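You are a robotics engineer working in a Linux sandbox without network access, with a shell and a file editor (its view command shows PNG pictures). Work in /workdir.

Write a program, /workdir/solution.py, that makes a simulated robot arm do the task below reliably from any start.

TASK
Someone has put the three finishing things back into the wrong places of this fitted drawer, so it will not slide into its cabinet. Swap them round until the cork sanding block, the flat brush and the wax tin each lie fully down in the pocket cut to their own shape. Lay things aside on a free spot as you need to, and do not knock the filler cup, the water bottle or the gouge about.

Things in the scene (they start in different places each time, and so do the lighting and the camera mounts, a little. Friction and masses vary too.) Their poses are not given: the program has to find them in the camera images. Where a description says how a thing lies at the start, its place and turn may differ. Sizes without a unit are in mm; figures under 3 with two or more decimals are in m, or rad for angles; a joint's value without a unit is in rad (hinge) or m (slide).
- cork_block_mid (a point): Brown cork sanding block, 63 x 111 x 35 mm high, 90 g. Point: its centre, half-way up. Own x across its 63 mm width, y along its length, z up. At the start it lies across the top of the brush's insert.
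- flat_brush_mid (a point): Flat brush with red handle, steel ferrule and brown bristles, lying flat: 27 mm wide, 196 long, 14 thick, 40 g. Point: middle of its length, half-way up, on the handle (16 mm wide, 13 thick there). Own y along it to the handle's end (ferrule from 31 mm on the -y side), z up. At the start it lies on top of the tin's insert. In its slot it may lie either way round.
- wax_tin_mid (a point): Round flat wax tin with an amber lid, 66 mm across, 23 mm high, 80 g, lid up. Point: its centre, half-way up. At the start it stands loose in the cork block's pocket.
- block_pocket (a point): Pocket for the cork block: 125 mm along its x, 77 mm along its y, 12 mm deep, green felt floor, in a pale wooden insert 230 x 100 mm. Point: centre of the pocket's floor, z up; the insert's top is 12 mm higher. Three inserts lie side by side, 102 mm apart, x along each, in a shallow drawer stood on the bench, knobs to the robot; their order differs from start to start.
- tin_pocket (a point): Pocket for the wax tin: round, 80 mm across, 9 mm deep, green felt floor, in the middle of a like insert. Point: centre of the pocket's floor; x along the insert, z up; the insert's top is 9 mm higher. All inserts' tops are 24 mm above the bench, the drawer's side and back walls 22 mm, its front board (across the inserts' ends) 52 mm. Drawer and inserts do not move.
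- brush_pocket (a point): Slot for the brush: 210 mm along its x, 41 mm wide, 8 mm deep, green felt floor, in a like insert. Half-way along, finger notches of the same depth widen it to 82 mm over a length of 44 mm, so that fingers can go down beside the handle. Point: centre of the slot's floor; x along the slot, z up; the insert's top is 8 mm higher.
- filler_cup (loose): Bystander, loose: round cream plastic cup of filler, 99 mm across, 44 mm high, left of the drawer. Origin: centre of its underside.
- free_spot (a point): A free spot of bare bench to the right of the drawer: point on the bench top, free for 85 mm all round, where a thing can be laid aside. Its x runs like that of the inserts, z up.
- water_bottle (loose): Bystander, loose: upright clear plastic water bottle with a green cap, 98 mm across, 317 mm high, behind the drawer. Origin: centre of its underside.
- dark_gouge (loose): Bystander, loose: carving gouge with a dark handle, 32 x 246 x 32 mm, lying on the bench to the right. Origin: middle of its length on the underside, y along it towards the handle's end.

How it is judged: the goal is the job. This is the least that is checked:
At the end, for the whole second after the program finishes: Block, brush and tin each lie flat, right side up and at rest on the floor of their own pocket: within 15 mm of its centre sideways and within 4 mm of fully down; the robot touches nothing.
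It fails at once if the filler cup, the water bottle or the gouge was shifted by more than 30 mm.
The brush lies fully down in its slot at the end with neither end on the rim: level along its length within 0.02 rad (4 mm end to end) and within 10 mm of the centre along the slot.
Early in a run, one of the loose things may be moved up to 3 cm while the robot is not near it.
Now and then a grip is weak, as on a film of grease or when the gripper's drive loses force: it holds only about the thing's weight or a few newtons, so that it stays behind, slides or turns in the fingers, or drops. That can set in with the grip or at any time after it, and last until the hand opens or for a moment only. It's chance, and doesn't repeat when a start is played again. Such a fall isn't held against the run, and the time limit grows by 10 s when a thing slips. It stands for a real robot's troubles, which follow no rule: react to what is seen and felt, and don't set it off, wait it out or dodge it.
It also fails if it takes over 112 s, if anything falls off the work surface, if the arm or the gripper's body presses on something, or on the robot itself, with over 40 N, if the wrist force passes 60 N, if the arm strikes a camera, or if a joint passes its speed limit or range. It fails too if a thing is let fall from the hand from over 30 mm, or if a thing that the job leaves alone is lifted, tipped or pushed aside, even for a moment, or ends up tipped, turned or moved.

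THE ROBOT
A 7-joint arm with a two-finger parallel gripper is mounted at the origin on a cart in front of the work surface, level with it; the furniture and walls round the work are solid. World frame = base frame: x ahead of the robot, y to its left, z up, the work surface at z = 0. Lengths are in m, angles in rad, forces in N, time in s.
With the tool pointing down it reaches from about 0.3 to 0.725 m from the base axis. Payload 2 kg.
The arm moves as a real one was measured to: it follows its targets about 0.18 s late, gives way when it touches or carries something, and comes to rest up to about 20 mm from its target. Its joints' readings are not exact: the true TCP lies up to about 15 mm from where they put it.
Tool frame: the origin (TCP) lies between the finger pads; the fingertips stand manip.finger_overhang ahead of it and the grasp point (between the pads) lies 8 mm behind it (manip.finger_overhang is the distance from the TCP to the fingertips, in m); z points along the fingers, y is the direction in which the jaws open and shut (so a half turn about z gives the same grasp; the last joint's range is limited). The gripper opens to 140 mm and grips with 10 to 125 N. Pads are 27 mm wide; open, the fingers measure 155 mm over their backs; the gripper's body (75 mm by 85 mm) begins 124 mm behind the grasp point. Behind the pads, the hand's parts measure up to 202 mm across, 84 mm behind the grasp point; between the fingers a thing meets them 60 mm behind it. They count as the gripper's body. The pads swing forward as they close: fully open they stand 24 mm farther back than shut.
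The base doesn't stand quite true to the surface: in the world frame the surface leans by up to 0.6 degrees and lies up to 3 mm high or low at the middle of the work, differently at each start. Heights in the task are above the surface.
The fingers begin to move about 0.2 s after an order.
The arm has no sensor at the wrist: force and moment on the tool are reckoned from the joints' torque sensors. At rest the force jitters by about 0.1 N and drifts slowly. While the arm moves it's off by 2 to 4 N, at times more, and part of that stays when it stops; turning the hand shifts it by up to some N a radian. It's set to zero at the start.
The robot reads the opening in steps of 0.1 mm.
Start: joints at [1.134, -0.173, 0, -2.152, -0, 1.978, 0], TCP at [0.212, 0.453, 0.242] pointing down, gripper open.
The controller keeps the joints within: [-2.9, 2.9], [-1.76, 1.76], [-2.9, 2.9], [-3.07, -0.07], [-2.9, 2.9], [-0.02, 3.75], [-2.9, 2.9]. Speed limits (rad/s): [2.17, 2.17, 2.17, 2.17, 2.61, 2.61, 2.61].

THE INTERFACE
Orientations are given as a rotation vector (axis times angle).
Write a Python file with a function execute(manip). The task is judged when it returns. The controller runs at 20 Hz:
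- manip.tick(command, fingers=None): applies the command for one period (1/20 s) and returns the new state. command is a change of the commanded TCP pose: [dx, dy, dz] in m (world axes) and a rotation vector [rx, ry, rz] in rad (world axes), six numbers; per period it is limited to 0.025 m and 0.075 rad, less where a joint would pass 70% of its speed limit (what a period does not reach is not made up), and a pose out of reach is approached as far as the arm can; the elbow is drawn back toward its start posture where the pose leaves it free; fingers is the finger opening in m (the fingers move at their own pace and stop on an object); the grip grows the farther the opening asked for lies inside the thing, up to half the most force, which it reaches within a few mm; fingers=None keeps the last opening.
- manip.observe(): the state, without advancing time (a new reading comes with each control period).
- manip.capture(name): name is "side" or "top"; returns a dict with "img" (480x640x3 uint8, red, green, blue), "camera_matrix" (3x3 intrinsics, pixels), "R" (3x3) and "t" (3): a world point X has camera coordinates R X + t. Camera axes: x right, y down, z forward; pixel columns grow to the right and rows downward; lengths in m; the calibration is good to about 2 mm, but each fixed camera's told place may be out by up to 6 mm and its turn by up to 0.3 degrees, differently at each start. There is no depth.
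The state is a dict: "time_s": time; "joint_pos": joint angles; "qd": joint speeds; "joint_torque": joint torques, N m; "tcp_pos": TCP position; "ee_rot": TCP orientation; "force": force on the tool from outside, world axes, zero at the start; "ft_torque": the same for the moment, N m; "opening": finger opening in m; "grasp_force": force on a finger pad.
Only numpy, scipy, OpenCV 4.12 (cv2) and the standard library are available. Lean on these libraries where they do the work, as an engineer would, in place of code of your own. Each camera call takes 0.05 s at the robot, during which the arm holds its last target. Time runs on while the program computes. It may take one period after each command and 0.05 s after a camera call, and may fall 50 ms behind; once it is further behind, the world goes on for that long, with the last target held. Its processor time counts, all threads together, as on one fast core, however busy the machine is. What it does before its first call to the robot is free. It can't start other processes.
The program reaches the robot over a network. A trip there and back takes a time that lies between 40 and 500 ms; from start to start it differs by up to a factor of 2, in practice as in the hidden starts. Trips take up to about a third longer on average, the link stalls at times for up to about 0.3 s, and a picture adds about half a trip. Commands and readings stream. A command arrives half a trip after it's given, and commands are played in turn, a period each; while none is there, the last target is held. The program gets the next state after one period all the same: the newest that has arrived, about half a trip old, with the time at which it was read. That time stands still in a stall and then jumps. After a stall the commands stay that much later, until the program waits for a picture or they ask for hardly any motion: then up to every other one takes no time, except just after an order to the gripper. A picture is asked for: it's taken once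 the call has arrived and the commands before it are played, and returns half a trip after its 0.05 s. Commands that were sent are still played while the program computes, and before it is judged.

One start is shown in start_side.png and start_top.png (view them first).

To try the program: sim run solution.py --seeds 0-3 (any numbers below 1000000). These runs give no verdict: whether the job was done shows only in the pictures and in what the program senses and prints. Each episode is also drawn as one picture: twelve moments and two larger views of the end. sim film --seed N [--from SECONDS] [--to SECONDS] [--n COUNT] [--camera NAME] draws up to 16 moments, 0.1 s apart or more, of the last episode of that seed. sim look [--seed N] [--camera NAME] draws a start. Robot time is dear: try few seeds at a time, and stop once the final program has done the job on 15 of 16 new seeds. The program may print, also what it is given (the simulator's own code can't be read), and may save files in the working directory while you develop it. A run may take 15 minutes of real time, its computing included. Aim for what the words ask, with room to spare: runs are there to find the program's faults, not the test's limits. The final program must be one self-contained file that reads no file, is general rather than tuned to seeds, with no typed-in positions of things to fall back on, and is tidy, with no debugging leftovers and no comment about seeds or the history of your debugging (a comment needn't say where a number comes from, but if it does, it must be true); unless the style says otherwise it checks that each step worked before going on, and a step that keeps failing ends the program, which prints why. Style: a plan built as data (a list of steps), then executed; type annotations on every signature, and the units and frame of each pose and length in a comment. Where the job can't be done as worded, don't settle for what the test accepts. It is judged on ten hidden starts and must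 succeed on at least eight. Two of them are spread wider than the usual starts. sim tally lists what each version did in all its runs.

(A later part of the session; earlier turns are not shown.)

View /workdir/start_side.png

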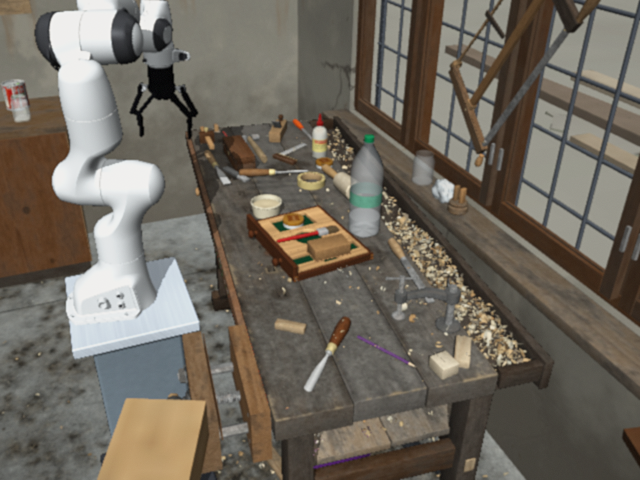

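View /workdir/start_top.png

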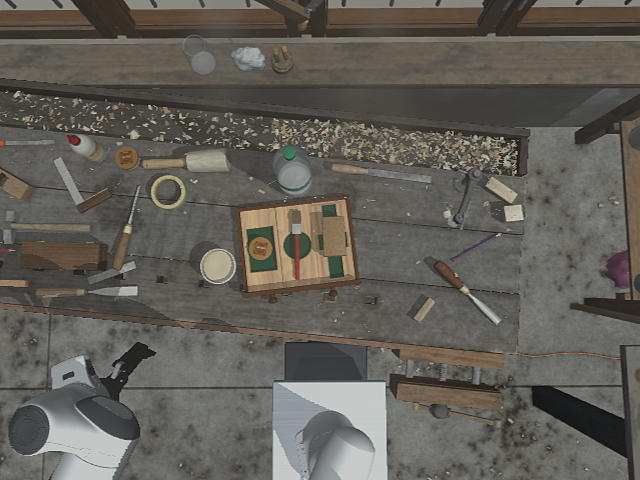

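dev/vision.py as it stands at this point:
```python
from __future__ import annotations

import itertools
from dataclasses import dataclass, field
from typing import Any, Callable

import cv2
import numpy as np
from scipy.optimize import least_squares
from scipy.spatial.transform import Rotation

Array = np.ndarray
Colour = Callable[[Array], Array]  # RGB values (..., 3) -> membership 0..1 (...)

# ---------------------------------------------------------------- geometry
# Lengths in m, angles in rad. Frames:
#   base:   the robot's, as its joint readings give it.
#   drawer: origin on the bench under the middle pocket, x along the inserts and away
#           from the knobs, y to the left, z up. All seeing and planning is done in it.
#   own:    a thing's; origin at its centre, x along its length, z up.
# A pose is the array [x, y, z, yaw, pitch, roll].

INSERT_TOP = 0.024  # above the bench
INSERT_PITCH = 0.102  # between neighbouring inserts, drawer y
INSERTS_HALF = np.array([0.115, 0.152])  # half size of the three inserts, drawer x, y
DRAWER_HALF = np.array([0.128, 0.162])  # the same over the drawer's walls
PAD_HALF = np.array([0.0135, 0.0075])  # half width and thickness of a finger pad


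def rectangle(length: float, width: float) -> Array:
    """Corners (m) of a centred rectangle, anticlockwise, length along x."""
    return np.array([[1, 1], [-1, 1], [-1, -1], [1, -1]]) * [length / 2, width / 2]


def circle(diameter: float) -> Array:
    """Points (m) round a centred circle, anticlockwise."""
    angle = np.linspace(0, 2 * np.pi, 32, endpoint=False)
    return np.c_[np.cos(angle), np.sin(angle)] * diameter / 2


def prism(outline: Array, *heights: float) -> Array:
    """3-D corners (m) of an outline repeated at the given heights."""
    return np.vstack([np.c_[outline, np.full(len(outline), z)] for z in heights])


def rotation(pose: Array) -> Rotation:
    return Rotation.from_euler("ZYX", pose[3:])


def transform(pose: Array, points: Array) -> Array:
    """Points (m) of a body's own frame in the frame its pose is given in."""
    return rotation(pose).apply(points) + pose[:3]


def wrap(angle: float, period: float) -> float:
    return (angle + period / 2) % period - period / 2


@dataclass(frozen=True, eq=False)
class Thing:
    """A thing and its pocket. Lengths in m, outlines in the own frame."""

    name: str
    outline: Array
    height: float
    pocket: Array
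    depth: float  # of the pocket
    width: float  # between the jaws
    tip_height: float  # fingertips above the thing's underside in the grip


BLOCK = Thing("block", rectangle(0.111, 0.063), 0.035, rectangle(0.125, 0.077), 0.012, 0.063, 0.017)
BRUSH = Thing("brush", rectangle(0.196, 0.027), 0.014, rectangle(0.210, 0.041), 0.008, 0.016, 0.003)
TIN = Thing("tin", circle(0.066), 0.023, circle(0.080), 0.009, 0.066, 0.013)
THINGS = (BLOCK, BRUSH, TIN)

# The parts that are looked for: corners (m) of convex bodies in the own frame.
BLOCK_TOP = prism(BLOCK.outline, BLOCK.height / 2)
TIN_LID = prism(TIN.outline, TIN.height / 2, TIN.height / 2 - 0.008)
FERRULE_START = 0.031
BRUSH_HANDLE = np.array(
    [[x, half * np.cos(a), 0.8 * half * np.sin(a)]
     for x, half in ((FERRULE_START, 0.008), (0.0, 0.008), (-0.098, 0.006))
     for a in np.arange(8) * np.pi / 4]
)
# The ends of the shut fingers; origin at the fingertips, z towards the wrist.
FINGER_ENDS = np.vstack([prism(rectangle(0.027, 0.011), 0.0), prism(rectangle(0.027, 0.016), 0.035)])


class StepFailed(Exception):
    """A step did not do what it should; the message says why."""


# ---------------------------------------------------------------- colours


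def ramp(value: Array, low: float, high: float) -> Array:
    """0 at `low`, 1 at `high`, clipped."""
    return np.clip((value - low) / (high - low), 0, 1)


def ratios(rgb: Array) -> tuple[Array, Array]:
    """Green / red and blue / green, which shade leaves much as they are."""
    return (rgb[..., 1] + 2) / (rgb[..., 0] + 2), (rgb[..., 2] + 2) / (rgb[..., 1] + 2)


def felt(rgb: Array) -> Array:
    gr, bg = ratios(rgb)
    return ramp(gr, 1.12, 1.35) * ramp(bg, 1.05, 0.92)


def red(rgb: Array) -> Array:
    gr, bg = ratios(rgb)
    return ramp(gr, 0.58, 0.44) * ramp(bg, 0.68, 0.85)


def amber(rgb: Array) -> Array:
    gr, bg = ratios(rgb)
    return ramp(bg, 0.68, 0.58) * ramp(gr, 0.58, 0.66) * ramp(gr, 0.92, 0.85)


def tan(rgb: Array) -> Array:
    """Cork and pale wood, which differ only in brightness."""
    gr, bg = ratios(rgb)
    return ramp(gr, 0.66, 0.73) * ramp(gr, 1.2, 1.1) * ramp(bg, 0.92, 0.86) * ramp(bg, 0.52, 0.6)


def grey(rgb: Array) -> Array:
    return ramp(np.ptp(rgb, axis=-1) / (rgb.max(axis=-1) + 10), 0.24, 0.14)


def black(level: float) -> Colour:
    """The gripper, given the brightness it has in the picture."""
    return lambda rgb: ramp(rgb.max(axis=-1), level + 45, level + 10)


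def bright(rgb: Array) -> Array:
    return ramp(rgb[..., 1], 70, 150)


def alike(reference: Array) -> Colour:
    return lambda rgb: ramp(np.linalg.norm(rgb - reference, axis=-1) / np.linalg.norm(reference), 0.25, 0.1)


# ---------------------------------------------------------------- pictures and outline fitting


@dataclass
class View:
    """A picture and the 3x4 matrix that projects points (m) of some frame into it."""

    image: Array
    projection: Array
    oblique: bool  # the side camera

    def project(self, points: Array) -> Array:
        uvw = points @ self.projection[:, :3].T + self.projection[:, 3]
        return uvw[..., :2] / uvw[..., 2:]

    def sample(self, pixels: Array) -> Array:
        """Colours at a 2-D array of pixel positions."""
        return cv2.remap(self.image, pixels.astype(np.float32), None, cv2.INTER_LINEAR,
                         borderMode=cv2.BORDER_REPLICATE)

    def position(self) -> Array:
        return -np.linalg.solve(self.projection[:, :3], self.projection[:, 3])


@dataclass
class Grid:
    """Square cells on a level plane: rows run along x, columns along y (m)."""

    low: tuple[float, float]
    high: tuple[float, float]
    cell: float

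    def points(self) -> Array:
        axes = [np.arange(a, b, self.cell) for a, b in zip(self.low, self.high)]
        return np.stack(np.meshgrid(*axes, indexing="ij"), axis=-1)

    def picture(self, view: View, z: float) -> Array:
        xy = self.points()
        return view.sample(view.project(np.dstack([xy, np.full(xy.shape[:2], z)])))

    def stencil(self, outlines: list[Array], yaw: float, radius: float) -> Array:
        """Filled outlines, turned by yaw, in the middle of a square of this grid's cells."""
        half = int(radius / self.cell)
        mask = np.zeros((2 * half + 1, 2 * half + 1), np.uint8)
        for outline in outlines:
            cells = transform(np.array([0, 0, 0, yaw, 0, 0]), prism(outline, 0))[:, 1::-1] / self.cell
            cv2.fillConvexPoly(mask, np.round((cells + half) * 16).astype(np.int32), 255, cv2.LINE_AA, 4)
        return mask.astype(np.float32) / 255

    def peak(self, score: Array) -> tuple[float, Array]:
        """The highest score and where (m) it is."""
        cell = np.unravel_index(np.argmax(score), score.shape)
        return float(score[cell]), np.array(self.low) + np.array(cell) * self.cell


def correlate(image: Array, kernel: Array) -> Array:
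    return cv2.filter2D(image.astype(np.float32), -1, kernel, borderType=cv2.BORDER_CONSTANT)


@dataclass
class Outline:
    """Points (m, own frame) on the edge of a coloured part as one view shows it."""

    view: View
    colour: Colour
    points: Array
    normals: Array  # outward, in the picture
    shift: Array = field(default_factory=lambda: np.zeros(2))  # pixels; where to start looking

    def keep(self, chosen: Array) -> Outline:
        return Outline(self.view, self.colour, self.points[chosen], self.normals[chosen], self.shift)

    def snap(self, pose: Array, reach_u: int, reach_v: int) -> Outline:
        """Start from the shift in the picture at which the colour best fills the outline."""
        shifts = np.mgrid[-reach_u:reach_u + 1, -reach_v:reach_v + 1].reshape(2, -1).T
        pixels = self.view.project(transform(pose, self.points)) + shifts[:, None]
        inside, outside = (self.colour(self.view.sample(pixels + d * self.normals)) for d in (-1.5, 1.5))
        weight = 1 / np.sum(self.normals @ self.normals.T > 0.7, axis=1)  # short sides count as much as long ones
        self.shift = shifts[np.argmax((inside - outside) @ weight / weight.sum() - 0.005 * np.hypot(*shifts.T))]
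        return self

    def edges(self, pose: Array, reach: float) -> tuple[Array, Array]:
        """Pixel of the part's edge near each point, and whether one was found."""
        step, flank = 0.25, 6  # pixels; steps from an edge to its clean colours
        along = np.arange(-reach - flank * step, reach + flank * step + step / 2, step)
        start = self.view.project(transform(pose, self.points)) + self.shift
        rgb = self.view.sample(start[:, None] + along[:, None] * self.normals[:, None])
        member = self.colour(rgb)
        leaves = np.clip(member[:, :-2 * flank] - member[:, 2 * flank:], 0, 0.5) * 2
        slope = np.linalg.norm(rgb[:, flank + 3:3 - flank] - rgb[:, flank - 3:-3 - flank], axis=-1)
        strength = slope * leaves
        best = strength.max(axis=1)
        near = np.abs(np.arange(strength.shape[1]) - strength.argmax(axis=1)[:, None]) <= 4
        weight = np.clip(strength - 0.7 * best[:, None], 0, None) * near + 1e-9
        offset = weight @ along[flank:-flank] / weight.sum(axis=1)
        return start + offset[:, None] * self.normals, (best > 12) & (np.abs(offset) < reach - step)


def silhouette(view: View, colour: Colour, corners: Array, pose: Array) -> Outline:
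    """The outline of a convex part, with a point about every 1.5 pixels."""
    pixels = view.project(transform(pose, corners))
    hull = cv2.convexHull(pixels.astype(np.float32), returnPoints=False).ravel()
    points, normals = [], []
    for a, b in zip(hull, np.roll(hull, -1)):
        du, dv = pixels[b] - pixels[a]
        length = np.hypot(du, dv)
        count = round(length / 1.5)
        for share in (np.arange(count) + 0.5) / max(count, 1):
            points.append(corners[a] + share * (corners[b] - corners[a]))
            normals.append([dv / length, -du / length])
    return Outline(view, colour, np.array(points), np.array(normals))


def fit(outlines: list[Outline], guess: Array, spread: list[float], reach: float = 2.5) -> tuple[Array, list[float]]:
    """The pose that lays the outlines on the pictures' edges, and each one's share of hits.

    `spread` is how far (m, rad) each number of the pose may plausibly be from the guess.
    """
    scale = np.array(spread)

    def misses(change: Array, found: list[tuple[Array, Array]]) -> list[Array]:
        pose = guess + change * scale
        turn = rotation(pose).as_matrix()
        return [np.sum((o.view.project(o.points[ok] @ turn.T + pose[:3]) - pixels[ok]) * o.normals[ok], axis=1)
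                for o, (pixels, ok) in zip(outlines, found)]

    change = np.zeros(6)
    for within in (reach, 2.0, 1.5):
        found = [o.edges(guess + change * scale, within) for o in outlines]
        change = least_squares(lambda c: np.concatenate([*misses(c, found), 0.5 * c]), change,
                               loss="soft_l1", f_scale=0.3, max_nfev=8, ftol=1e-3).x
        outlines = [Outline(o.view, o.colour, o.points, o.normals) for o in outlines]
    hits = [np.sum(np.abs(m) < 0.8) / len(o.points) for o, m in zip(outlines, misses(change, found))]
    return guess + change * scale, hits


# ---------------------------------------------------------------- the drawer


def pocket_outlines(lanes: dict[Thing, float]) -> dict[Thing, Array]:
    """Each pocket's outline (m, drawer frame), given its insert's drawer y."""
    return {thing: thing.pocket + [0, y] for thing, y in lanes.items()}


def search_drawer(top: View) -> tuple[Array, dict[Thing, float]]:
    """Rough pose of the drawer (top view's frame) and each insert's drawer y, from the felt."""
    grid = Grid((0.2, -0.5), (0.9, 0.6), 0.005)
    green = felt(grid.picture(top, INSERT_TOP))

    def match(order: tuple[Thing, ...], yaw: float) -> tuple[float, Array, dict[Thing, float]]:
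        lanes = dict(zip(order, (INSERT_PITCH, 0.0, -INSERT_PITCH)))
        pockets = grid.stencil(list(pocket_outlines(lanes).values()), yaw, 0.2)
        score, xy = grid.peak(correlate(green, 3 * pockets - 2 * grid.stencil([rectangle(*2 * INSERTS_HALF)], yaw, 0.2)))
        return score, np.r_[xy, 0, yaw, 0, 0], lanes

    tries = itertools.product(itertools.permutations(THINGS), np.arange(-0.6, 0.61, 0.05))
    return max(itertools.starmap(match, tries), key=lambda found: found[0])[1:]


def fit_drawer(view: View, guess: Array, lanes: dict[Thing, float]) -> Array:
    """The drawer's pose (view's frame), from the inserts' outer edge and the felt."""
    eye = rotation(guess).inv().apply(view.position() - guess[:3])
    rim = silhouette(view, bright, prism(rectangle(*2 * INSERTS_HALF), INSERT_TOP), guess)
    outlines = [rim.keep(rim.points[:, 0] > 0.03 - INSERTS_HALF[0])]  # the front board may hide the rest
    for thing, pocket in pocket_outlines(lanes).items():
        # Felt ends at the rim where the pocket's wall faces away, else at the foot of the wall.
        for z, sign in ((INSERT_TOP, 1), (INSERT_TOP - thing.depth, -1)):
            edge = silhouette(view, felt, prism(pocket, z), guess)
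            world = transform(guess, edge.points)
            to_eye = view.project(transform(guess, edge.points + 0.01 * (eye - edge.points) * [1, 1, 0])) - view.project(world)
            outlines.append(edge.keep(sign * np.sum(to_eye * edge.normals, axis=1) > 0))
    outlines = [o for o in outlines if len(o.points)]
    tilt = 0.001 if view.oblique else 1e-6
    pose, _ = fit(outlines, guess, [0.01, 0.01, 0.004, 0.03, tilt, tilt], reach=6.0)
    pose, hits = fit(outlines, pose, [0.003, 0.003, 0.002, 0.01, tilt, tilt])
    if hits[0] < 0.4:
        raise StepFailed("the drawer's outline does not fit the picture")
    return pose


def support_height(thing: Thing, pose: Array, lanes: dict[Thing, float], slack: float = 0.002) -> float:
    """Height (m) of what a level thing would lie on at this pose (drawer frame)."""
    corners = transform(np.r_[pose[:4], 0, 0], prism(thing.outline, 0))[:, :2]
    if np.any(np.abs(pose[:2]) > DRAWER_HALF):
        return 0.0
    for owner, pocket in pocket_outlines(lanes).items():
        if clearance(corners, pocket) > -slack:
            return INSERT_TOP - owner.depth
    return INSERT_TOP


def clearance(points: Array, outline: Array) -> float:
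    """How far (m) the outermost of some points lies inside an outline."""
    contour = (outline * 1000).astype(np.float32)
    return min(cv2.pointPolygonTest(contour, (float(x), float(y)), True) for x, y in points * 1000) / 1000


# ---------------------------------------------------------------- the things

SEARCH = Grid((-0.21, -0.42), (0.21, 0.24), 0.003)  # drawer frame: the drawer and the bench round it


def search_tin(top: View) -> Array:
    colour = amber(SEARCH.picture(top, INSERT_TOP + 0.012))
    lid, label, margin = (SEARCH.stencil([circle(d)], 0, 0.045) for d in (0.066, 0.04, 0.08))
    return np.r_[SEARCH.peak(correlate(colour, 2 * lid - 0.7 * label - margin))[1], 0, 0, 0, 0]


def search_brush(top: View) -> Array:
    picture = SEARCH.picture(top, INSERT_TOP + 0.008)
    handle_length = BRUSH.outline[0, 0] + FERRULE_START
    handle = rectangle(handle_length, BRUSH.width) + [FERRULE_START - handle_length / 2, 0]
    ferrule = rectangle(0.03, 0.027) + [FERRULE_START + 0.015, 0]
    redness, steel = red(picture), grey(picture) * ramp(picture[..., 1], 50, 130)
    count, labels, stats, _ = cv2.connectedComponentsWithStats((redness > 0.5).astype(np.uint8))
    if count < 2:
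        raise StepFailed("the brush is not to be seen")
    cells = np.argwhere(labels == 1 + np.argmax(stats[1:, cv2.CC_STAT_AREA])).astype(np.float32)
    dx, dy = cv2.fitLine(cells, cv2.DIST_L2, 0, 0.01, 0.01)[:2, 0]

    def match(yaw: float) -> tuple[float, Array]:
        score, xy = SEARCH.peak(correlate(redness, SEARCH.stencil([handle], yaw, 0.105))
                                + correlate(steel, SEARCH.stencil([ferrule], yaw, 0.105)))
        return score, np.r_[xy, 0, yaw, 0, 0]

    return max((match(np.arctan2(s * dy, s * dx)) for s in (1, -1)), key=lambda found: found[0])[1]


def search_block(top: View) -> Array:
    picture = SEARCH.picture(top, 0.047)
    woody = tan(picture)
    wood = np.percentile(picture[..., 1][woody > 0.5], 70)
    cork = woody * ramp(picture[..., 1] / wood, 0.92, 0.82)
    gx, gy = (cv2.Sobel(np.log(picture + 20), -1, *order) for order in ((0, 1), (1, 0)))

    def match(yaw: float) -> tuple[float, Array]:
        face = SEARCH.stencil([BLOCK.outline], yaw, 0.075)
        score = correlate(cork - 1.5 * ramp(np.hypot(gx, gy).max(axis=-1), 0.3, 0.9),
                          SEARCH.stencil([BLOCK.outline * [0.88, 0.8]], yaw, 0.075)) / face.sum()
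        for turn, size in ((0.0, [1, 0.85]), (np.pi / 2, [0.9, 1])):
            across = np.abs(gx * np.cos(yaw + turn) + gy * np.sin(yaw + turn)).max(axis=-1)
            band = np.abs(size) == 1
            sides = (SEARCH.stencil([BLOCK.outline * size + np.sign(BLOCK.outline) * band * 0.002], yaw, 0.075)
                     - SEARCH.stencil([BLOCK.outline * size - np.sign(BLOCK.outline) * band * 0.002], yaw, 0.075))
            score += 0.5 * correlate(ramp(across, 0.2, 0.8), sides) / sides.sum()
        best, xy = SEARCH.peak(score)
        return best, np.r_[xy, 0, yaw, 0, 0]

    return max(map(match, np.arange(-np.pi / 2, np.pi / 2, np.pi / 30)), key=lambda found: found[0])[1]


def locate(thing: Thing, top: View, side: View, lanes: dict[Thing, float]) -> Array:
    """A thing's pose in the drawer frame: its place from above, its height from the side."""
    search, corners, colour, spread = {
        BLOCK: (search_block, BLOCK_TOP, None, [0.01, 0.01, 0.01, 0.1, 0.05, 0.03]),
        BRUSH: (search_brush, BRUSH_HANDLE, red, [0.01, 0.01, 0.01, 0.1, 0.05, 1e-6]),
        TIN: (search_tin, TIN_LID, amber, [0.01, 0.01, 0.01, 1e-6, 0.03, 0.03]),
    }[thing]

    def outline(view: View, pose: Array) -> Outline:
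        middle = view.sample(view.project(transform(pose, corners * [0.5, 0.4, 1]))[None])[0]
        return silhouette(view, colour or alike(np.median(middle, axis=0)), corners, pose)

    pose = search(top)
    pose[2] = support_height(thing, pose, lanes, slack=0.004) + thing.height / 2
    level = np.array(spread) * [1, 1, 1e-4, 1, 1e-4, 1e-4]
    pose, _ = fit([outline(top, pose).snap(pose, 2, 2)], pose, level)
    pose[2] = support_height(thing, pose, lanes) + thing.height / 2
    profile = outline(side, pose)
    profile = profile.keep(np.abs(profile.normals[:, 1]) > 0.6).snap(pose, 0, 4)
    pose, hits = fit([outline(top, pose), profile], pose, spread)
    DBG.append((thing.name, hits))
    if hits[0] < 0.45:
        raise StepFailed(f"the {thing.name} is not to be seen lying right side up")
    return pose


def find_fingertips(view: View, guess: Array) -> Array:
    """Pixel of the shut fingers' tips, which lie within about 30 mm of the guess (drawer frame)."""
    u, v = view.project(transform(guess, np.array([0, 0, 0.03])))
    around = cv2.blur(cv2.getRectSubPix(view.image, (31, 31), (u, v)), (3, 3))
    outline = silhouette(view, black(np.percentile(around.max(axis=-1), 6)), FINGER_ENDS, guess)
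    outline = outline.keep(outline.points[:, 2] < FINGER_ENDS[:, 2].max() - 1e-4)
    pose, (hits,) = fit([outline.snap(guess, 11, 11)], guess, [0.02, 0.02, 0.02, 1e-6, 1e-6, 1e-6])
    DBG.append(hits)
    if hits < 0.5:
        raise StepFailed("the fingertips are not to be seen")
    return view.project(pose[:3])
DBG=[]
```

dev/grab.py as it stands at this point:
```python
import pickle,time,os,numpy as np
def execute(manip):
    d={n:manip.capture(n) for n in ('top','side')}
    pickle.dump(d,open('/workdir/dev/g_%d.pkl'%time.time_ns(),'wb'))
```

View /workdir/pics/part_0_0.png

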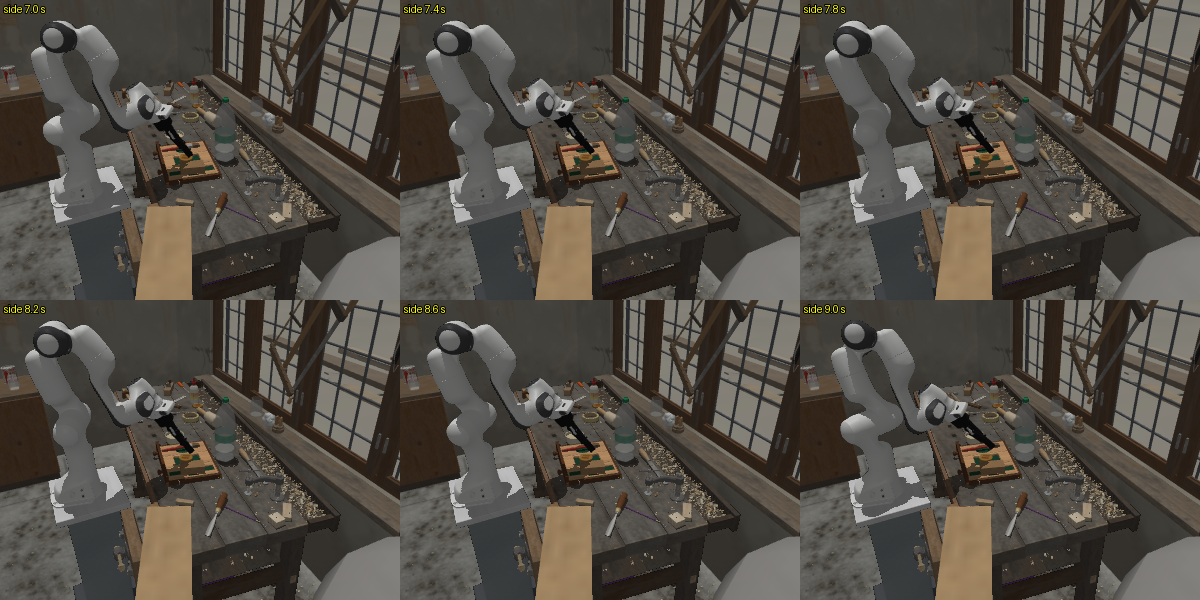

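```bash
cd /workdir; python3 - <<'E'
s=open('dev/vision.py').read()
s='''"""Swap a cork block, a brush and a wax tin into their own pockets of a fitted drawer.

Both cameras are registered on the drawer, and the arm's joint offsets are calibrated by
showing them its fingertips. Then PLAN is worked off: look, carry out the first step whose
goal does not hold, look again. A slip or a bad landing thus leads to another try from
wherever the thing has come to lie.
"""

'''+s
s=s.replace("DBG=[]\n","").replace("    DBG.append(hits)\n","").replace("    DBG.append((thing.name, hits))\n","")
s=s.replace("prism(rectangle(0.027, 0.011), 0.0)","prism(rectangle(0.027, 0.011), 0.0015)")
s=s.replace("PAD_HALF = np.array([0.0135, 0.0075])  # half width and thickness of a finger pad\n","")
s=s.replace("0.016, 0.003)","0.016, 0.002)").replace("0.066, 0.013)","0.066, 0.012)")
s+='''

def find_free_spot(top: View, taken: list[Array]) -> Array:
    """Drawer x, y (m) of bare bench right of the drawer, clear of the `taken` outlines too."""
    grid = Grid((-0.2, -0.5), (0.2, -0.1), 0.003)
    picture = cv2.medianBlur(grid.picture(top, 0.01), 3)
    xy = grid.points()
    on_drawer = np.all(np.abs(xy) < DRAWER_HALF, axis=-1)
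    bench = np.median(picture[~on_drawer], axis=0)
    tint = np.ptp(np.log((picture + 15) / (bench + 15)), axis=-1)
    clutter = ((tint > 0.22) | (picture[..., 1] > 1.5 * bench[1])).astype(np.uint8)
    clutter = cv2.morphologyEx(clutter, cv2.MORPH_OPEN, np.ones((4, 4)))  # shavings do not count
    for outline in taken:
        cv2.fillConvexPoly(clutter, np.int32((outline - grid.low)[:, ::-1] / grid.cell), 1)
    room = cv2.distanceTransform(np.uint8((clutter == 0) & ~on_drawer), cv2.DIST_L2, 5) * grid.cell
    allowed = (xy[..., 0] > -0.09) & (xy[..., 0] < 0.06) & (xy[..., 1] > -0.35) & (room > 0.068)
    if not allowed.any():
        raise StepFailed("there is no free spot right of the drawer")
    detour = np.hypot(xy[..., 0], xy[..., 1] + DRAWER_HALF[1])
    return grid.peak(np.where(allowed, np.minimum(room, 0.085) - 0.1 * detour, -1))[1]


# ---------------------------------------------------------------- hand-eye calibration

# The arm's links as modified Denavit-Hartenberg rows: a (m), d (m), alpha (quarter turns).
LINKS = ((0, 0.333, 0), (0, 0, -1), (0, 0.316, 1), (0.0825, 0, 1), (-0.0825, 0.384, -1), (0, 0, 1), (0.088, 0, 1))


def joint_axes(joints: Array) -> tuple[Array, Array]:
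    """A point (m) on each joint's axis and its direction, in the base frame."""
    turn, point, points, directions = np.eye(3), np.zeros(3), [], []
    twists = Rotation.from_euler("XZ", np.c_[np.array(LINKS)[:, 2] * np.pi / 2, joints]).as_matrix()
    for (a, d, _), twist in zip(LINKS, twists):
        point = point + a * turn[:, 0]
        turn = turn @ twist
        point = point + d * turn[:, 2]
        points.append(point)
        directions.append(turn[:, 2])
    return np.array(points), np.array(directions)


@dataclass
class Reading:
    """Where the joint readings put the shut fingertips."""

    pose: Array  # drawer frame
    sensitivity: Array  # 6 x 13: shift (m) and turn (rad) of the true pose per calibration error

    def corrected(self, errors: Array) -> Array:
        change = self.sensitivity @ errors
        return np.r_[self.pose[:3] + change[:3], (Rotation.from_rotvec(change[3:]) * rotation(self.pose)).as_euler("ZYX")]


class Calibration:
    """Seven joint offsets (rad) and the drawer frame's shift (m) and turn (rad), fitted to evidence."""

    SPREAD = np.r_[np.full(7, 0.015), np.full(3, 0.006), 0.006, 0.006, 0.003]

    def __init__(self) -> None:
        self.errors = np.zeros(13)
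        self.evidence: list[Callable[[Array], Array]] = []  # errors -> misses in standard deviations

    def add_sighting(self, reading: Reading, view: View, pixel: Array) -> None:
        """The fingertips were seen at this pixel."""
        self.evidence.append(lambda e: (view.project(reading.pose[:3] + reading.sensitivity[:3] @ e) - pixel) / 0.25)

    def add_landing(self, reading: Reading, thing: Thing, pose: Array) -> None:
        """A thing let go at this reading lies at this pose: the jaws had centred and squared it."""
        jaws = rotation(reading.pose).apply([0, 1, 0])

        def misses(errors: Array) -> Array:
            hand = reading.corrected(errors)
            skew = 0.0 if thing is TIN else wrap(hand[3] - pose[3], np.pi)
            return np.array([jaws @ (hand - pose)[:3] / 0.001, skew / 0.007])

        self.evidence.append(misses)

    def solve(self) -> None:
        def misses(scaled: Array) -> Array:
            return np.concatenate([scaled, *(item(scaled * self.SPREAD) for item in self.evidence)])

        self.errors = self.SPREAD * least_squares(misses, self.errors / self.SPREAD, loss="soft_l1",
                                                  f_scale=1.5, ftol=1e-4, max_nfev=30).x


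# ---------------------------------------------------------------- the arm

PERIOD = 0.05  # s
ARM_LAG = 0.2  # s from a target's arrival to the arm's following it
PAD_LINK = 0.1  # m, length of the links on which the pads swing
CREEP = 0.03  # m/s when feeling for contact
CONTACT_FORCE = 5.0  # N
CRASH_FORCE = 28.0  # N
TOOL_DOWN = Rotation.from_euler("x", np.pi)  # the tool frame at zero yaw, pitch and roll


def pad_setback(opening: float) -> float:
    """How far (m) the pads stand behind their shut position at this opening (m)."""
    return PAD_LINK * (1 - np.sqrt(1 - (opening / (2 * PAD_LINK) - 0.049) ** 2))


class Arm:
    """Moves the point where the fingertips are when shut; poses are in the drawer frame.

    Friction leaves the arm short of its target, so a trim is learnt from the readings
    during slow motion and added to the target.
    """

    def __init__(self, manip: Any, drawer: Array, round_trip: float) -> None:
        """`drawer` is the drawer's pose in the base frame, `round_trip` the link's delay (s)."""
        self.manip = manip
        self.origin, self.turn = drawer[:3], rotation(drawer)
        self.lag = ARM_LAG + round_trip  # s from a command to its showing in the readings
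        self.calibration = Calibration()
        self.fingers: float | None = None  # opening asked for, m
        self.trim = np.zeros(6)
        self.read(manip.observe())
        self.sent = self.pose  # the controller's target, in terms of the joint readings
        self.goals = [self.pose]

    @property
    def goal(self) -> Array:
        return self.goals[-1]

    def read(self, state: dict[str, Any]) -> None:
        """Take in a state: sets `reading` and the calibrated `pose`."""
        self.state = state
        tool = Rotation.from_rotvec(state["ee_rot"])
        tips = state["tcp_pos"] + tool.apply([0, 0, self.manip.finger_overhang])
        points, axes = joint_axes(state["joint_pos"])
        back = self.turn.inv()
        pose = np.r_[back.apply(tips - self.origin), (back * tool * TOOL_DOWN.inv()).as_euler("ZYX")]
        shifts = np.vstack([back.apply(np.cross(axes, tips - points)), np.eye(3), np.cross(np.eye(3), pose[:3])])
        turns = np.vstack([back.apply(axes), np.zeros((3, 3)), np.eye(3)])
        self.reading = Reading(pose, np.hstack([shifts, turns]).T)
        self.pose = self.reading.corrected(self.calibration.errors)

    def recalibrate(self) -> None:
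        """Refit the calibration without moving the hand."""
        before = self.pose
        self.calibration.solve()
        self.read(self.state)
        self.goals = [self.goal + self.pose - before]

    def tick(self, goal: Array, learn: Array | float = 0.0) -> None:
        """One period towards the goal; `learn` (0 or 1) says which of the six trims may change."""
        self.goals = self.goals[-1 - round(self.lag / PERIOD):] + [goal]
        self.trim += learn * 0.5 * PERIOD / self.lag * (self.goals[0] - self.pose)
        target = goal + self.trim - (self.pose - self.reading.pose)
        tcp = np.array([0, 0, self.manip.finger_overhang])
        step = transform(target, tcp) - transform(self.sent, tcp)
        twist = (rotation(target) * rotation(self.sent).inv()).as_rotvec()
        self.read(self.manip.tick(self.turn.apply([step, twist]).ravel(), self.fingers))
        self.sent = target

    def wait(self, seconds: float) -> None:
        for _ in range(round(seconds / PERIOD)):
            self.tick(self.goal)

    def move(self, goal: Array, speed: float = 0.3, watch: Callable[[], None] | None = None) -> None:
        """A smooth straight move with this peak speed (m/s); `watch` may raise to stop it."""
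        start = self.goal
        way = goal - start
        distance = np.linalg.norm(way[:3])
        seconds = max(1.5 * distance / speed, np.sqrt(6 * distance / 1.2), 1.6 * abs(way[3]), 3 * np.hypot(*way[4:]))
        for share in np.linspace(0, 1, int(seconds / PERIOD) + 3)[1:]:
            self.tick(start + share * share * (3 - 2 * share) * way)
            if watch:
                watch()

    def guard(self) -> None:
        if np.linalg.norm(self.state["force"]) > CRASH_FORCE:
            self.move(self.pose, speed=0.1)
            raise StepFailed("the hand ran into something")

    def settle(self) -> None:
        """Let the hand arrive, and trim it to within about 1.5 mm of its goal."""
        self.wait(self.lag)
        for _ in range(round(4 * self.lag / PERIOD)):
            self.tick(self.goal, 1.0)
            self.guard()
            if np.abs((self.pose - self.goal) * [1, 1, 0.3, 0.1, 0.05, 0.05]).max() < 0.0015:
                return

    def creep(self, goal: Array, watch: Callable[[], None] | None = None) -> bool:
        """Go slowly down to the goal; on touching something stop, ease off and return True."""
        start, unloaded = self.goal, self.state["force"][2]
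        count = max(1, round(np.linalg.norm((goal - start)[:3]) / CREEP / PERIOD))
        for i in range(1, count + round(5 * self.lag / PERIOD)):
            late = i > count + self.lag / PERIOD
            self.tick(start + min(i / count, 1) * (goal - start), np.array([1, 1, late, 1, 1, 1]))
            self.guard()
            if watch:
                watch()
            if self.state["force"][2] - unloaded > CONTACT_FORCE:
                self.move(np.r_[self.goal[:2], self.pose[2], self.goal[3:]])
                return True
            if i >= count and self.pose[2] < goal[2] + 0.001:
                break
        return False

    def set_fingers(self, opening: float) -> None:
        """Order an opening (m) and wait until the fingers have stopped."""
        self.fingers = opening
        self.wait(self.lag + 0.15)
        for _ in range(30):
            before = self.state
            self.tick(self.goal)
            if self.state["time_s"] > before["time_s"] and abs(self.state["opening"] - before["opening"]) < 0.0003:
                return


# ---------------------------------------------------------------- the workplace

HEADROOM = 0.015  # m between what moves and what it passes over
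FINGER_ROOM = 0.012  # m between each open pad and the thing
FIRM_GRIP = 12.0  # N on a pad
CALIBRATION_HEIGHT = 0.09  # m, fingertips above the bench
CALIBRATION_LEAN = 0.37  # rad off the top camera's line of sight, so that it sees the fingertips


def footprint(thing: Thing, pose: Array) -> Array:
    """The outline (m, drawer frame) that a thing covers at this pose."""
    return transform(pose, prism(thing.outline, 0))[:, :2]


def overlap(a: Array, b: Array) -> bool:
    """Whether the convex hulls of two sets of points (m) share more than a sliver."""
    hulls = [cv2.convexHull(np.float32(points * 1000)) for points in (a, b)]
    return cv2.intersectConvexConvex(*hulls)[0] > 20


def summit(thing: Thing, pose: Array) -> float:
    """Height (m) of a thing's highest point above the bench."""
    return transform(pose, prism(thing.outline, thing.height / 2))[:, 2].max()


def at_height(pose: Array, z: float) -> Array:
    return np.r_[pose[:2], z, pose[3:]]


class Workplace:
    """The cameras, the arm and what is known of the three things (drawer frame)."""

    def __init__(self, manip: Any) -> None:
        self.manip = manip
        self.frames = {"top": np.eye(4), "side": np.eye(4)}  # drawer frame -> each camera's told world
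        started = manip.observe()["time_s"]
        top, side = self.view("top"), self.view("side")
        round_trip = max(0.0, manip.observe()["time_s"] - started - 2 * PERIOD) / 3
        guess, self.lanes = search_drawer(top)
        drawer = fit_drawer(top, guess, self.lanes)
        for name, pose in (("top", drawer), ("side", fit_drawer(side, drawer, self.lanes))):
            self.frames[name][:3] = np.c_[rotation(pose).as_matrix(), pose[:3]]
        self.arm = Arm(manip, at_height(drawer, 0.0), round_trip)
        self.top = View(top.image, top.projection @ self.frames["top"], False)
        self.poses: dict[Thing, Array] = {}  # of the things seen at the last look
        self.felt_down: dict[Thing, bool] = {}  # whether a thing last touched down at its full depth
        self.landing: tuple[Reading, Thing] | None = None  # a clean release not yet looked at

    def view(self, name: str) -> View:
        shot = self.manip.capture(name)
        projection = shot["camera_matrix"] @ np.c_[shot["R"], shot["t"]] @ self.frames[name]
        return View(shot["img"].astype(np.float32), projection, name == "side")

    # -- calibrating and looking

    def calibrate(self) -> None:
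        """Show the shut fingers to the cameras over the outer inserts, leaning back and upright."""
        arm, eye = self.arm, self.top.position()
        arm.fingers = 0.0
        sightings = 0
        for y, leaning in ((INSERT_PITCH, True), (-INSERT_PITCH, True), (-INSERT_PITCH, False), (INSERT_PITCH, False)):
            # Leaning back close to the base would fold the arm onto itself.
            reach = np.linalg.norm(arm.origin + arm.turn.apply([0, y, 0]))
            x = leaning * np.clip(0.5 - reach, 0, 0.1)
            pitch = -leaning * (CALIBRATION_LEAN + (x - eye[0]) / eye[2])
            arm.move(np.array([x, y, CALIBRATION_HEIGHT, 0, pitch, 0]), watch=arm.guard)
            arm.wait(arm.lag + 0.2)
            for name in ("side", "top")[:1 + leaning]:
                view = self.view(name)
                arm.read(self.manip.observe())
                try:
                    arm.calibration.add_sighting(arm.reading, view, find_fingertips(view, arm.pose))
                    sightings += 1
                except StepFailed as why:
                    print(f"{name} camera: {why}")
            arm.recalibrate()
        if sightings < 5:
            raise StepFailed("the hand was seen too seldom to be calibrated")

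    def look(self) -> None:
        """Draw the arm back out of the cameras' way and find the things."""
        arm = self.arm
        x = np.clip(arm.origin[0] - 0.21, 0.2, 0.33)  # base frame, like y
        y = max(np.sqrt(0.35**2 - x**2), (arm.origin + arm.turn.apply(arm.goal[:3]))[1])
        arm.move(np.r_[arm.turn.inv().apply([x, y, 0.14] - arm.origin), 0, 0, 0], watch=arm.guard)
        arm.wait(0.1)
        side, self.top = self.view("side"), self.view("top")
        self.poses = {}
        for thing in THINGS:
            try:
                self.poses[thing] = locate(thing, self.top, side, self.lanes)
            except StepFailed as why:
                print(why)
        if self.landing and self.landing[1] in self.poses:
            arm.calibration.add_landing(*self.landing, self.poses[self.landing[1]])
            arm.recalibrate()
        self.landing = None

    # -- judging what was seen

    def pocket_pose(self, thing: Thing) -> Array:
        return np.array([0, self.lanes[thing], INSERT_TOP - thing.depth + thing.height / 2, 0, 0, 0])

    def is_seated(self, thing: Thing) -> bool:
        """Inside its pocket's walls and down; where it is very near a wall, touch must agree."""
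        if thing not in self.poses:
            return False
        pose = self.poses[thing]
        gap = clearance(footprint(thing, pose), pocket_outlines(self.lanes)[thing])
        low = pose[2] < self.pocket_pose(thing)[2] + 0.007
        return low and gap > (-0.001 if self.felt_down.get(thing) else 0.0015)

    def obstacle_for(self, thing: Thing) -> Thing | None:
        """Another thing that lies on this one or in its pocket."""
        for other, pose in self.poses.items():
            if other is thing or self.is_seated(other):
                continue
            covered = footprint(other, pose)
            own = self.poses.get(thing)
            on_it = own is None or (pose[2] > own[2] and overlap(covered, footprint(thing, own)))
            if on_it or overlap(covered, pocket_outlines(self.lanes)[thing]):
                return other
        return None

    # -- handling

    def transfer(self, thing: Thing, aside: bool) -> None:
        """Take a thing to its pocket or to a free spot; the hand ends up open and clear."""
        if thing not in self.poses:
            raise StepFailed(f"the {thing.name} cannot be found")
        others = {other: pose for other, pose in self.poses.items() if other is not thing}
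        target = self.pocket_pose(thing)
        if aside:
            spot = find_free_spot(self.top, [footprint(*item) for item in others.items()])
            target = np.r_[spot, thing.height / 2, 0, 0, 0]
        path = np.vstack([footprint(thing, self.poses[thing]), footprint(thing, target)])
        highest = max([INSERT_TOP] + [summit(*item) for item in others.items() if overlap(path, footprint(*item))])
        self.felt_down[thing] = False
        try:
            grip_height = self.grasp(thing)
            self.carry(thing, target[:2], highest + HEADROOM + grip_height)
            self.put_down(thing, target[2] - thing.height / 2 + grip_height)
        finally:
            self.let_go(thing)

    def grasp(self, thing: Thing) -> float:
        """Close on a thing; returns the hand's height (m) above the thing's underside."""
        arm, pose = self.arm, self.poses[thing].copy()
        pose[3] = wrap(pose[3], np.pi)
        if thing is TIN or np.hypot(*pose[4:]) < 0.12:
            resting = support_height(thing, pose, self.lanes) + thing.height / 2
            pose = np.r_[pose[:2], resting if abs(pose[2] - resting) < 0.004 else pose[2], pose[3], 0, 0]
        else:
            pose[4:] *= np.cos(pose[3] - self.poses[thing][3])  # a half turn reverses the tilt angles
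        tips = thing.tip_height - thing.height / 2  # own z
        if thing is not BRUSH and np.all(np.abs(pose[:2]) < INSERTS_HALF):
            tips = max(tips, INSERT_TOP + 0.0005 - pose[2])  # no room for fingers in the pocket
        grip = np.r_[transform(pose, np.array([0, 0, tips - pad_setback(thing.width)])), pose[3:]]
        hover_z = max(summit(*item) for item in self.poses.items()) + HEADROOM
        arm.fingers = thing.width + 2 * FINGER_ROOM
        rise = max(hover_z - pad_setback(arm.fingers) - grip[2], 0.02)
        arm.move(np.r_[transform(grip, np.array([0, 0, rise])), grip[3:]], watch=arm.guard)
        arm.settle()
        if arm.creep(grip) and arm.pose[2] > grip[2] + 0.005:
            raise StepFailed(f"the fingers met something above the {thing.name}")
        arm.set_fingers(max(thing.width - 0.02, 0.0))
        if abs(arm.state["opening"] - thing.width) > 0.007:
            raise StepFailed(f"the fingers did not close on the {thing.name}")
        arm.wait(0.1)
        if arm.state["grasp_force"] < FIRM_GRIP:
            raise StepFailed(f"the grip on the {thing.name} is weak")
        return rotation(pose).inv().apply(arm.pose[:3] - pose[:3])[2] + thing.height / 2

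    def check_held(self, thing: Thing) -> None:
        self.arm.guard()
        if self.arm.state["opening"] < thing.width - 0.008:
            raise StepFailed(f"the {thing.name} slipped out of the fingers")

    def carry(self, thing: Thing, xy: Array, z: float) -> None:
        """Lift the hand to z and take it over xy (m), level and square to the drawer."""
        arm, watch = self.arm, partial(self.check_held, thing)
        z = max(z, arm.goal[2] + HEADROOM)
        arm.trim[2] = max(arm.trim[2], 0.0) + 0.003  # friction holds the arm back as it rises
        arm.move(np.r_[arm.goal[:2], z, arm.goal[3], 0, 0], speed=0.1, watch=watch)
        arm.wait(arm.lag)
        watch()
        arm.move(np.r_[xy, z, 0, 0, 0], speed=0.2, watch=watch)
        arm.settle()

    def put_down(self, thing: Thing, z: float) -> None:
        """Lower the held thing until it rests, which should be with the hand at height z (m)."""
        arm = self.arm
        if not arm.creep(at_height(arm.goal, z - 0.012), partial(self.check_held, thing)):
            raise StepFailed(f"the {thing.name} met nothing to rest on")
        self.felt_down[thing] = abs(arm.pose[2] - z) < thing.depth / 2
        if self.felt_down[thing]:
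            self.landing = (arm.reading, thing)

    def let_go(self, thing: Thing) -> None:
        """Open the fingers a little and rise clear of everything."""
        arm = self.arm
        arm.set_fingers(max(thing.width + FINGER_ROOM, arm.state["opening"]))
        arm.move(at_height(arm.goal, max(arm.goal[2] + 0.02, 0.08)), speed=0.15)


# ---------------------------------------------------------------- the plan


@dataclass(frozen=True)
class Step:
    """Bring a thing into its pocket, or aside so that it is in no other's way."""

    thing: Thing
    aside: bool = False

    def __str__(self) -> str:
        return f"{self.thing.name} {'aside' if self.aside else 'into its pocket'}"

    def holds(self, place: Workplace) -> bool:
        if self.aside:
            return all(place.obstacle_for(other) is not self.thing for other in THINGS if not place.is_seated(other))
        return place.is_seated(self.thing)


PLAN = [Step(BLOCK, aside=True), Step(BRUSH), Step(TIN), Step(BLOCK)]
MAX_TRIES = 5


def next_step(place: Workplace) -> Step | None:
    """The first step of the plan that does not hold, or the removal of what obstructs it."""
    step = next((step for step in PLAN if not step.holds(place)), None)
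    obstacle = place.obstacle_for(step.thing) if step and not step.aside else None
    return Step(obstacle, aside=place.obstacle_for(obstacle) is not None) if obstacle else step


def execute(manip: Any) -> None:
    cv2.setNumThreads(1)
    tries: Counter[Step] = Counter()
    try:
        place = Workplace(manip)
        place.calibrate()
        place.look()
        while step := next_step(place):
            tries[step] += 1
            if tries[step] > MAX_TRIES:
                raise StepFailed(f"'{step}' failed {MAX_TRIES} times")
            print(f"{place.arm.state['time_s']:5.1f} s: {step}")
            try:
                place.transfer(step.thing, step.aside)
            except StepFailed as why:
                print(why)
            place.look()
        print("All three things lie in their pockets.")
    except StepFailed as why:
        print(f"Giving up: {why}.")
'''
s=s.replace("import itertools\n","import itertools\nfrom collections import Counter\n").replace("from typing import","from functools import partial\nfrom typing import")
open('solution.py','w').write(s)
E
cat > dev/wrap.py <<'E'

import pickle,time as _t
np.set_printoptions(suppress=True,linewidth=200,precision=1)
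_L=[];_S=[]
def _hook(cls,name,after):
    f=getattr(cls,name)
    def g(self,*a,**k):
        r=f(self,*a,**k);after(self,r,*a);return r
    setattr(cls,name,g)
_hook(Arm,'tick',lambda s,r,*a:_L.append((s.state['time_s'],s.goal,s.pose,s.trim.copy(),s.state['force'],s.state['opening'],s.state['grasp_force'],s.state['joint_pos'])))
_hook(Workplace,'view',lambda s,r,n:_S.append((n,r.image.astype('u1'),r.projection,getattr(s,'arm',None) and s.arm.pose,getattr(s,'lanes',None) and {t.name:y for t,y in s.lanes.items()})))
def _cal(s,r):
    print('   drawer',s.arm.origin*1e3,'lag',round(s.arm.lag,2),'err',s.arm.calibration.errors*1e3,'res',np.concatenate([e(s.arm.calibration.errors) for e in s.arm.calibration.evidence]))
_hook(Workplace,'calibrate',_cal)
def _look(s,r):
    print('   look',' | '.join(f"{t.name} {((p-s.pocket_pose(t))*1e3).round(1)}" for t,p in s.poses.items() if t is _cur[0] or _cur[0] is None))
_cur=[None]
_hook(Workplace,'look',_look)
def _g(s,r,t): print('   grasp h',round(r*1e3,1),'err',(s.arm.pose-s.arm.goal)*1e3,'open',round(s.arm.state['opening']*1e3,1),'F',round(s.arm.state['grasp_force']))
_hook(Workplace,'grasp',_g)
_hook(Workplace,'let_go',lambda s,r,t:_cur.__setitem__(0,t))
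def _p(s,r,t,z): print('   put goal',s.arm.goal[:2]*1e3,'dz',round((s.arm.pose[2]-z)*1e3,1),'err',(s.arm.pose-s.arm.goal)*1e3,'F',round(s.arm.state['grasp_force']))
_hook(Workplace,'put_down',_p)
_ex=execute
def execute(m):
    try:_ex(m)
    finally: pickle.dump((_L,_S),open('/workdir/dev/g_%d.pkl'%_t.time_ns(),'wb'))
E
cat > dev/run.sh <<'E'
cd /workdir; cat solution.py dev/wrap.py > dev/dbg.py
for s in "$@"; do sim run dev/dbg.py --seeds $s | grep -v '^1 run\|printed:'; mv dev/g_*.pkl dev/r$s.pkl 2>/dev/null; done
E
bash dev/run.sh 0 1
```

```text
seed 0: ran (77.13 s, 2.08 s of it while the program computed)
  peaks (forces smoothed over 0.04 s; joint_speed as a share of its limit): {'wrist_N': 10.04, 'joint_speed': 0.37}
       drawer [485.7  18.3   0. ] lag 0.25 err [  2.8  11.9  -3.4  -1.   24.7 -17.2  -0.    3.4   2.2  -2.4   0.4   2.3  -0.1] res [ 1.   0.5 -0.2  0.2 -0.2 -1.9  0.1  0.1  0.2  1.6 -0.5 -0.4]
       look block [   1.9 -104.6   11.5  -99.1    0.2  -21.9] | brush [-10.5 206.4   9.2  45.8 -62.7  -0. ] | tin [ -5.4 -97.5  -1.2  -0.   -8.2  14.9]
     10.6 s: block aside
       grasp h 14.1 err [ 1.3 -0.   0.7  0.1 -0.3  0.7] open 59.7 F 63
       put goal [   1. -248.] dz -0.9 err [ 1.8 -1.3 -0.1  3.3 -2.4 -2.4] F 63
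       look block [   2.3 -248.6  -11.3    1.9    3.6   23.1]
     24.9 s: brush into its pocket
    the fingers did not close on the brush
       look brush [-10.1 205.7   9.5  51.4 -68.    0. ]
     32.8 s: brush into its pocket
       grasp h 1.4 err [ 1.3  0.  -0.5  1.9 -2.  -1.5] open 10.1 F 63
       put goal [   0. -102.] dz -1.2 err [ 0.9 -1.6  0.   3.8 -3.3 -5.9] F 64
       look brush [  2.3  -1.8  -0.5  27.  -19.4   0. ]
     47.8 s: tin into its pocket
       grasp h 7.8 err [ 1.4  0.8 -0.6  3.  -3.7 -0.2] open 60.4 F 65
       put goal [  0. 102.] dz 0.3 err [ 5.7  1.4 -0.1 -1.3 -7.5  0.2] F 65
       look tin [ 6.7  1.4 -2.4  0.  14.5 38.8]
     59.8 s: block into its pocket
       grasp h 14.1 err [ 3.3  0.5  0.7 -0.9 -4.7  6. ] open 59.5 F 63
       put goal [0. 0.] dz 1.2 err [ 6.5  1.3 -0.1  0.1 -7.8  1.1] F 64
       look block [ 5.9  0.7  0.6  4.6 13.9 23. ]
    All three things lie in their pockets.
seed 0 drawn, picture: /workdir/pics/film_25_0.png
seed 1: ran (66.04 s, 1.8 s of it while the program computed)
  peaks (forces smoothed over 0.04 s; joint_speed as a share of its limit): {'wrist_N': 7.25, 'joint_speed': 0.44}
       drawer [511.5 237.2   0. ] lag 0.25 err [  1.2   7.    1.6  -0.9  21.1 -19.4  -0.   -2.7   4.6  -0.9  -3.   -0.2  -0.6] res [ 1.1  0.   0.1  1.   0.4 -0.5 -0.5  0.2  0.2  0.8 -0.1 -0.5]
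       look block [ -15.4 -105.1   11.7  -22.7   30.5  -12.9] | brush [ -0.1 -92.    9.1  90.8 -25.2  -0. ] | tin [  2.1 200.7   2.    0.   -7.6 -67.7]
      9.6 s: block aside
       grasp h 13.7 err [ 1.6  1.   0.3 -0.3  0.1  3. ] open 60.1 F 63
       put goal [   1. -248.] dz 0.5 err [-0.3 -0.2 -0.  -2.2 -2.4 -0.8] F 63
       look block [  -1.8 -347.7   -9.3  -13.4   26.3   41.5]
     24.1 s: brush into its pocket
       grasp h 2.4 err [ 5.1  0.2  0.4  3.4 -4.8 -0.1] open 10.0 F 64
       put goal [0. 0.] dz 0.0 err [ 2.4 -0.5 -0.1 -4.4  1.5 -0.7] F 64
       look brush [ -1.7  -0.4   0.1   6.8 -19.2  -0. ]
     35.8 s: tin into its pocket
       grasp h 8.4 err [ 1.7  0.5 -0.1  2.9 -7.7 -0.8] open 60.6 F 64
       put goal [   0. -102.] dz 0.0 err [ 1.3  0.9  0.  -0.6 -6.   4.1] F 64
       look tin [ 0.6  0.4 -1.3  0.  -7.4 14.1]
     49.5 s: block into its pocket
       grasp h 14.0 err [ 0.9 -0.1  0.6 -1.3 -3.1 -0.4] open 59.9 F 63
       put goal [  0. 102.] dz 0.0 err [ 4.  -0.1 -0.1 -6.2 -1.2 -4.2] F 63
       look block [  6.5   1.2  -1.9 -16.4  18.1   1. ]
    All three things lie in their pockets.
seed 1 drawn, picture: /workdir/pics/film_26_1.png
```

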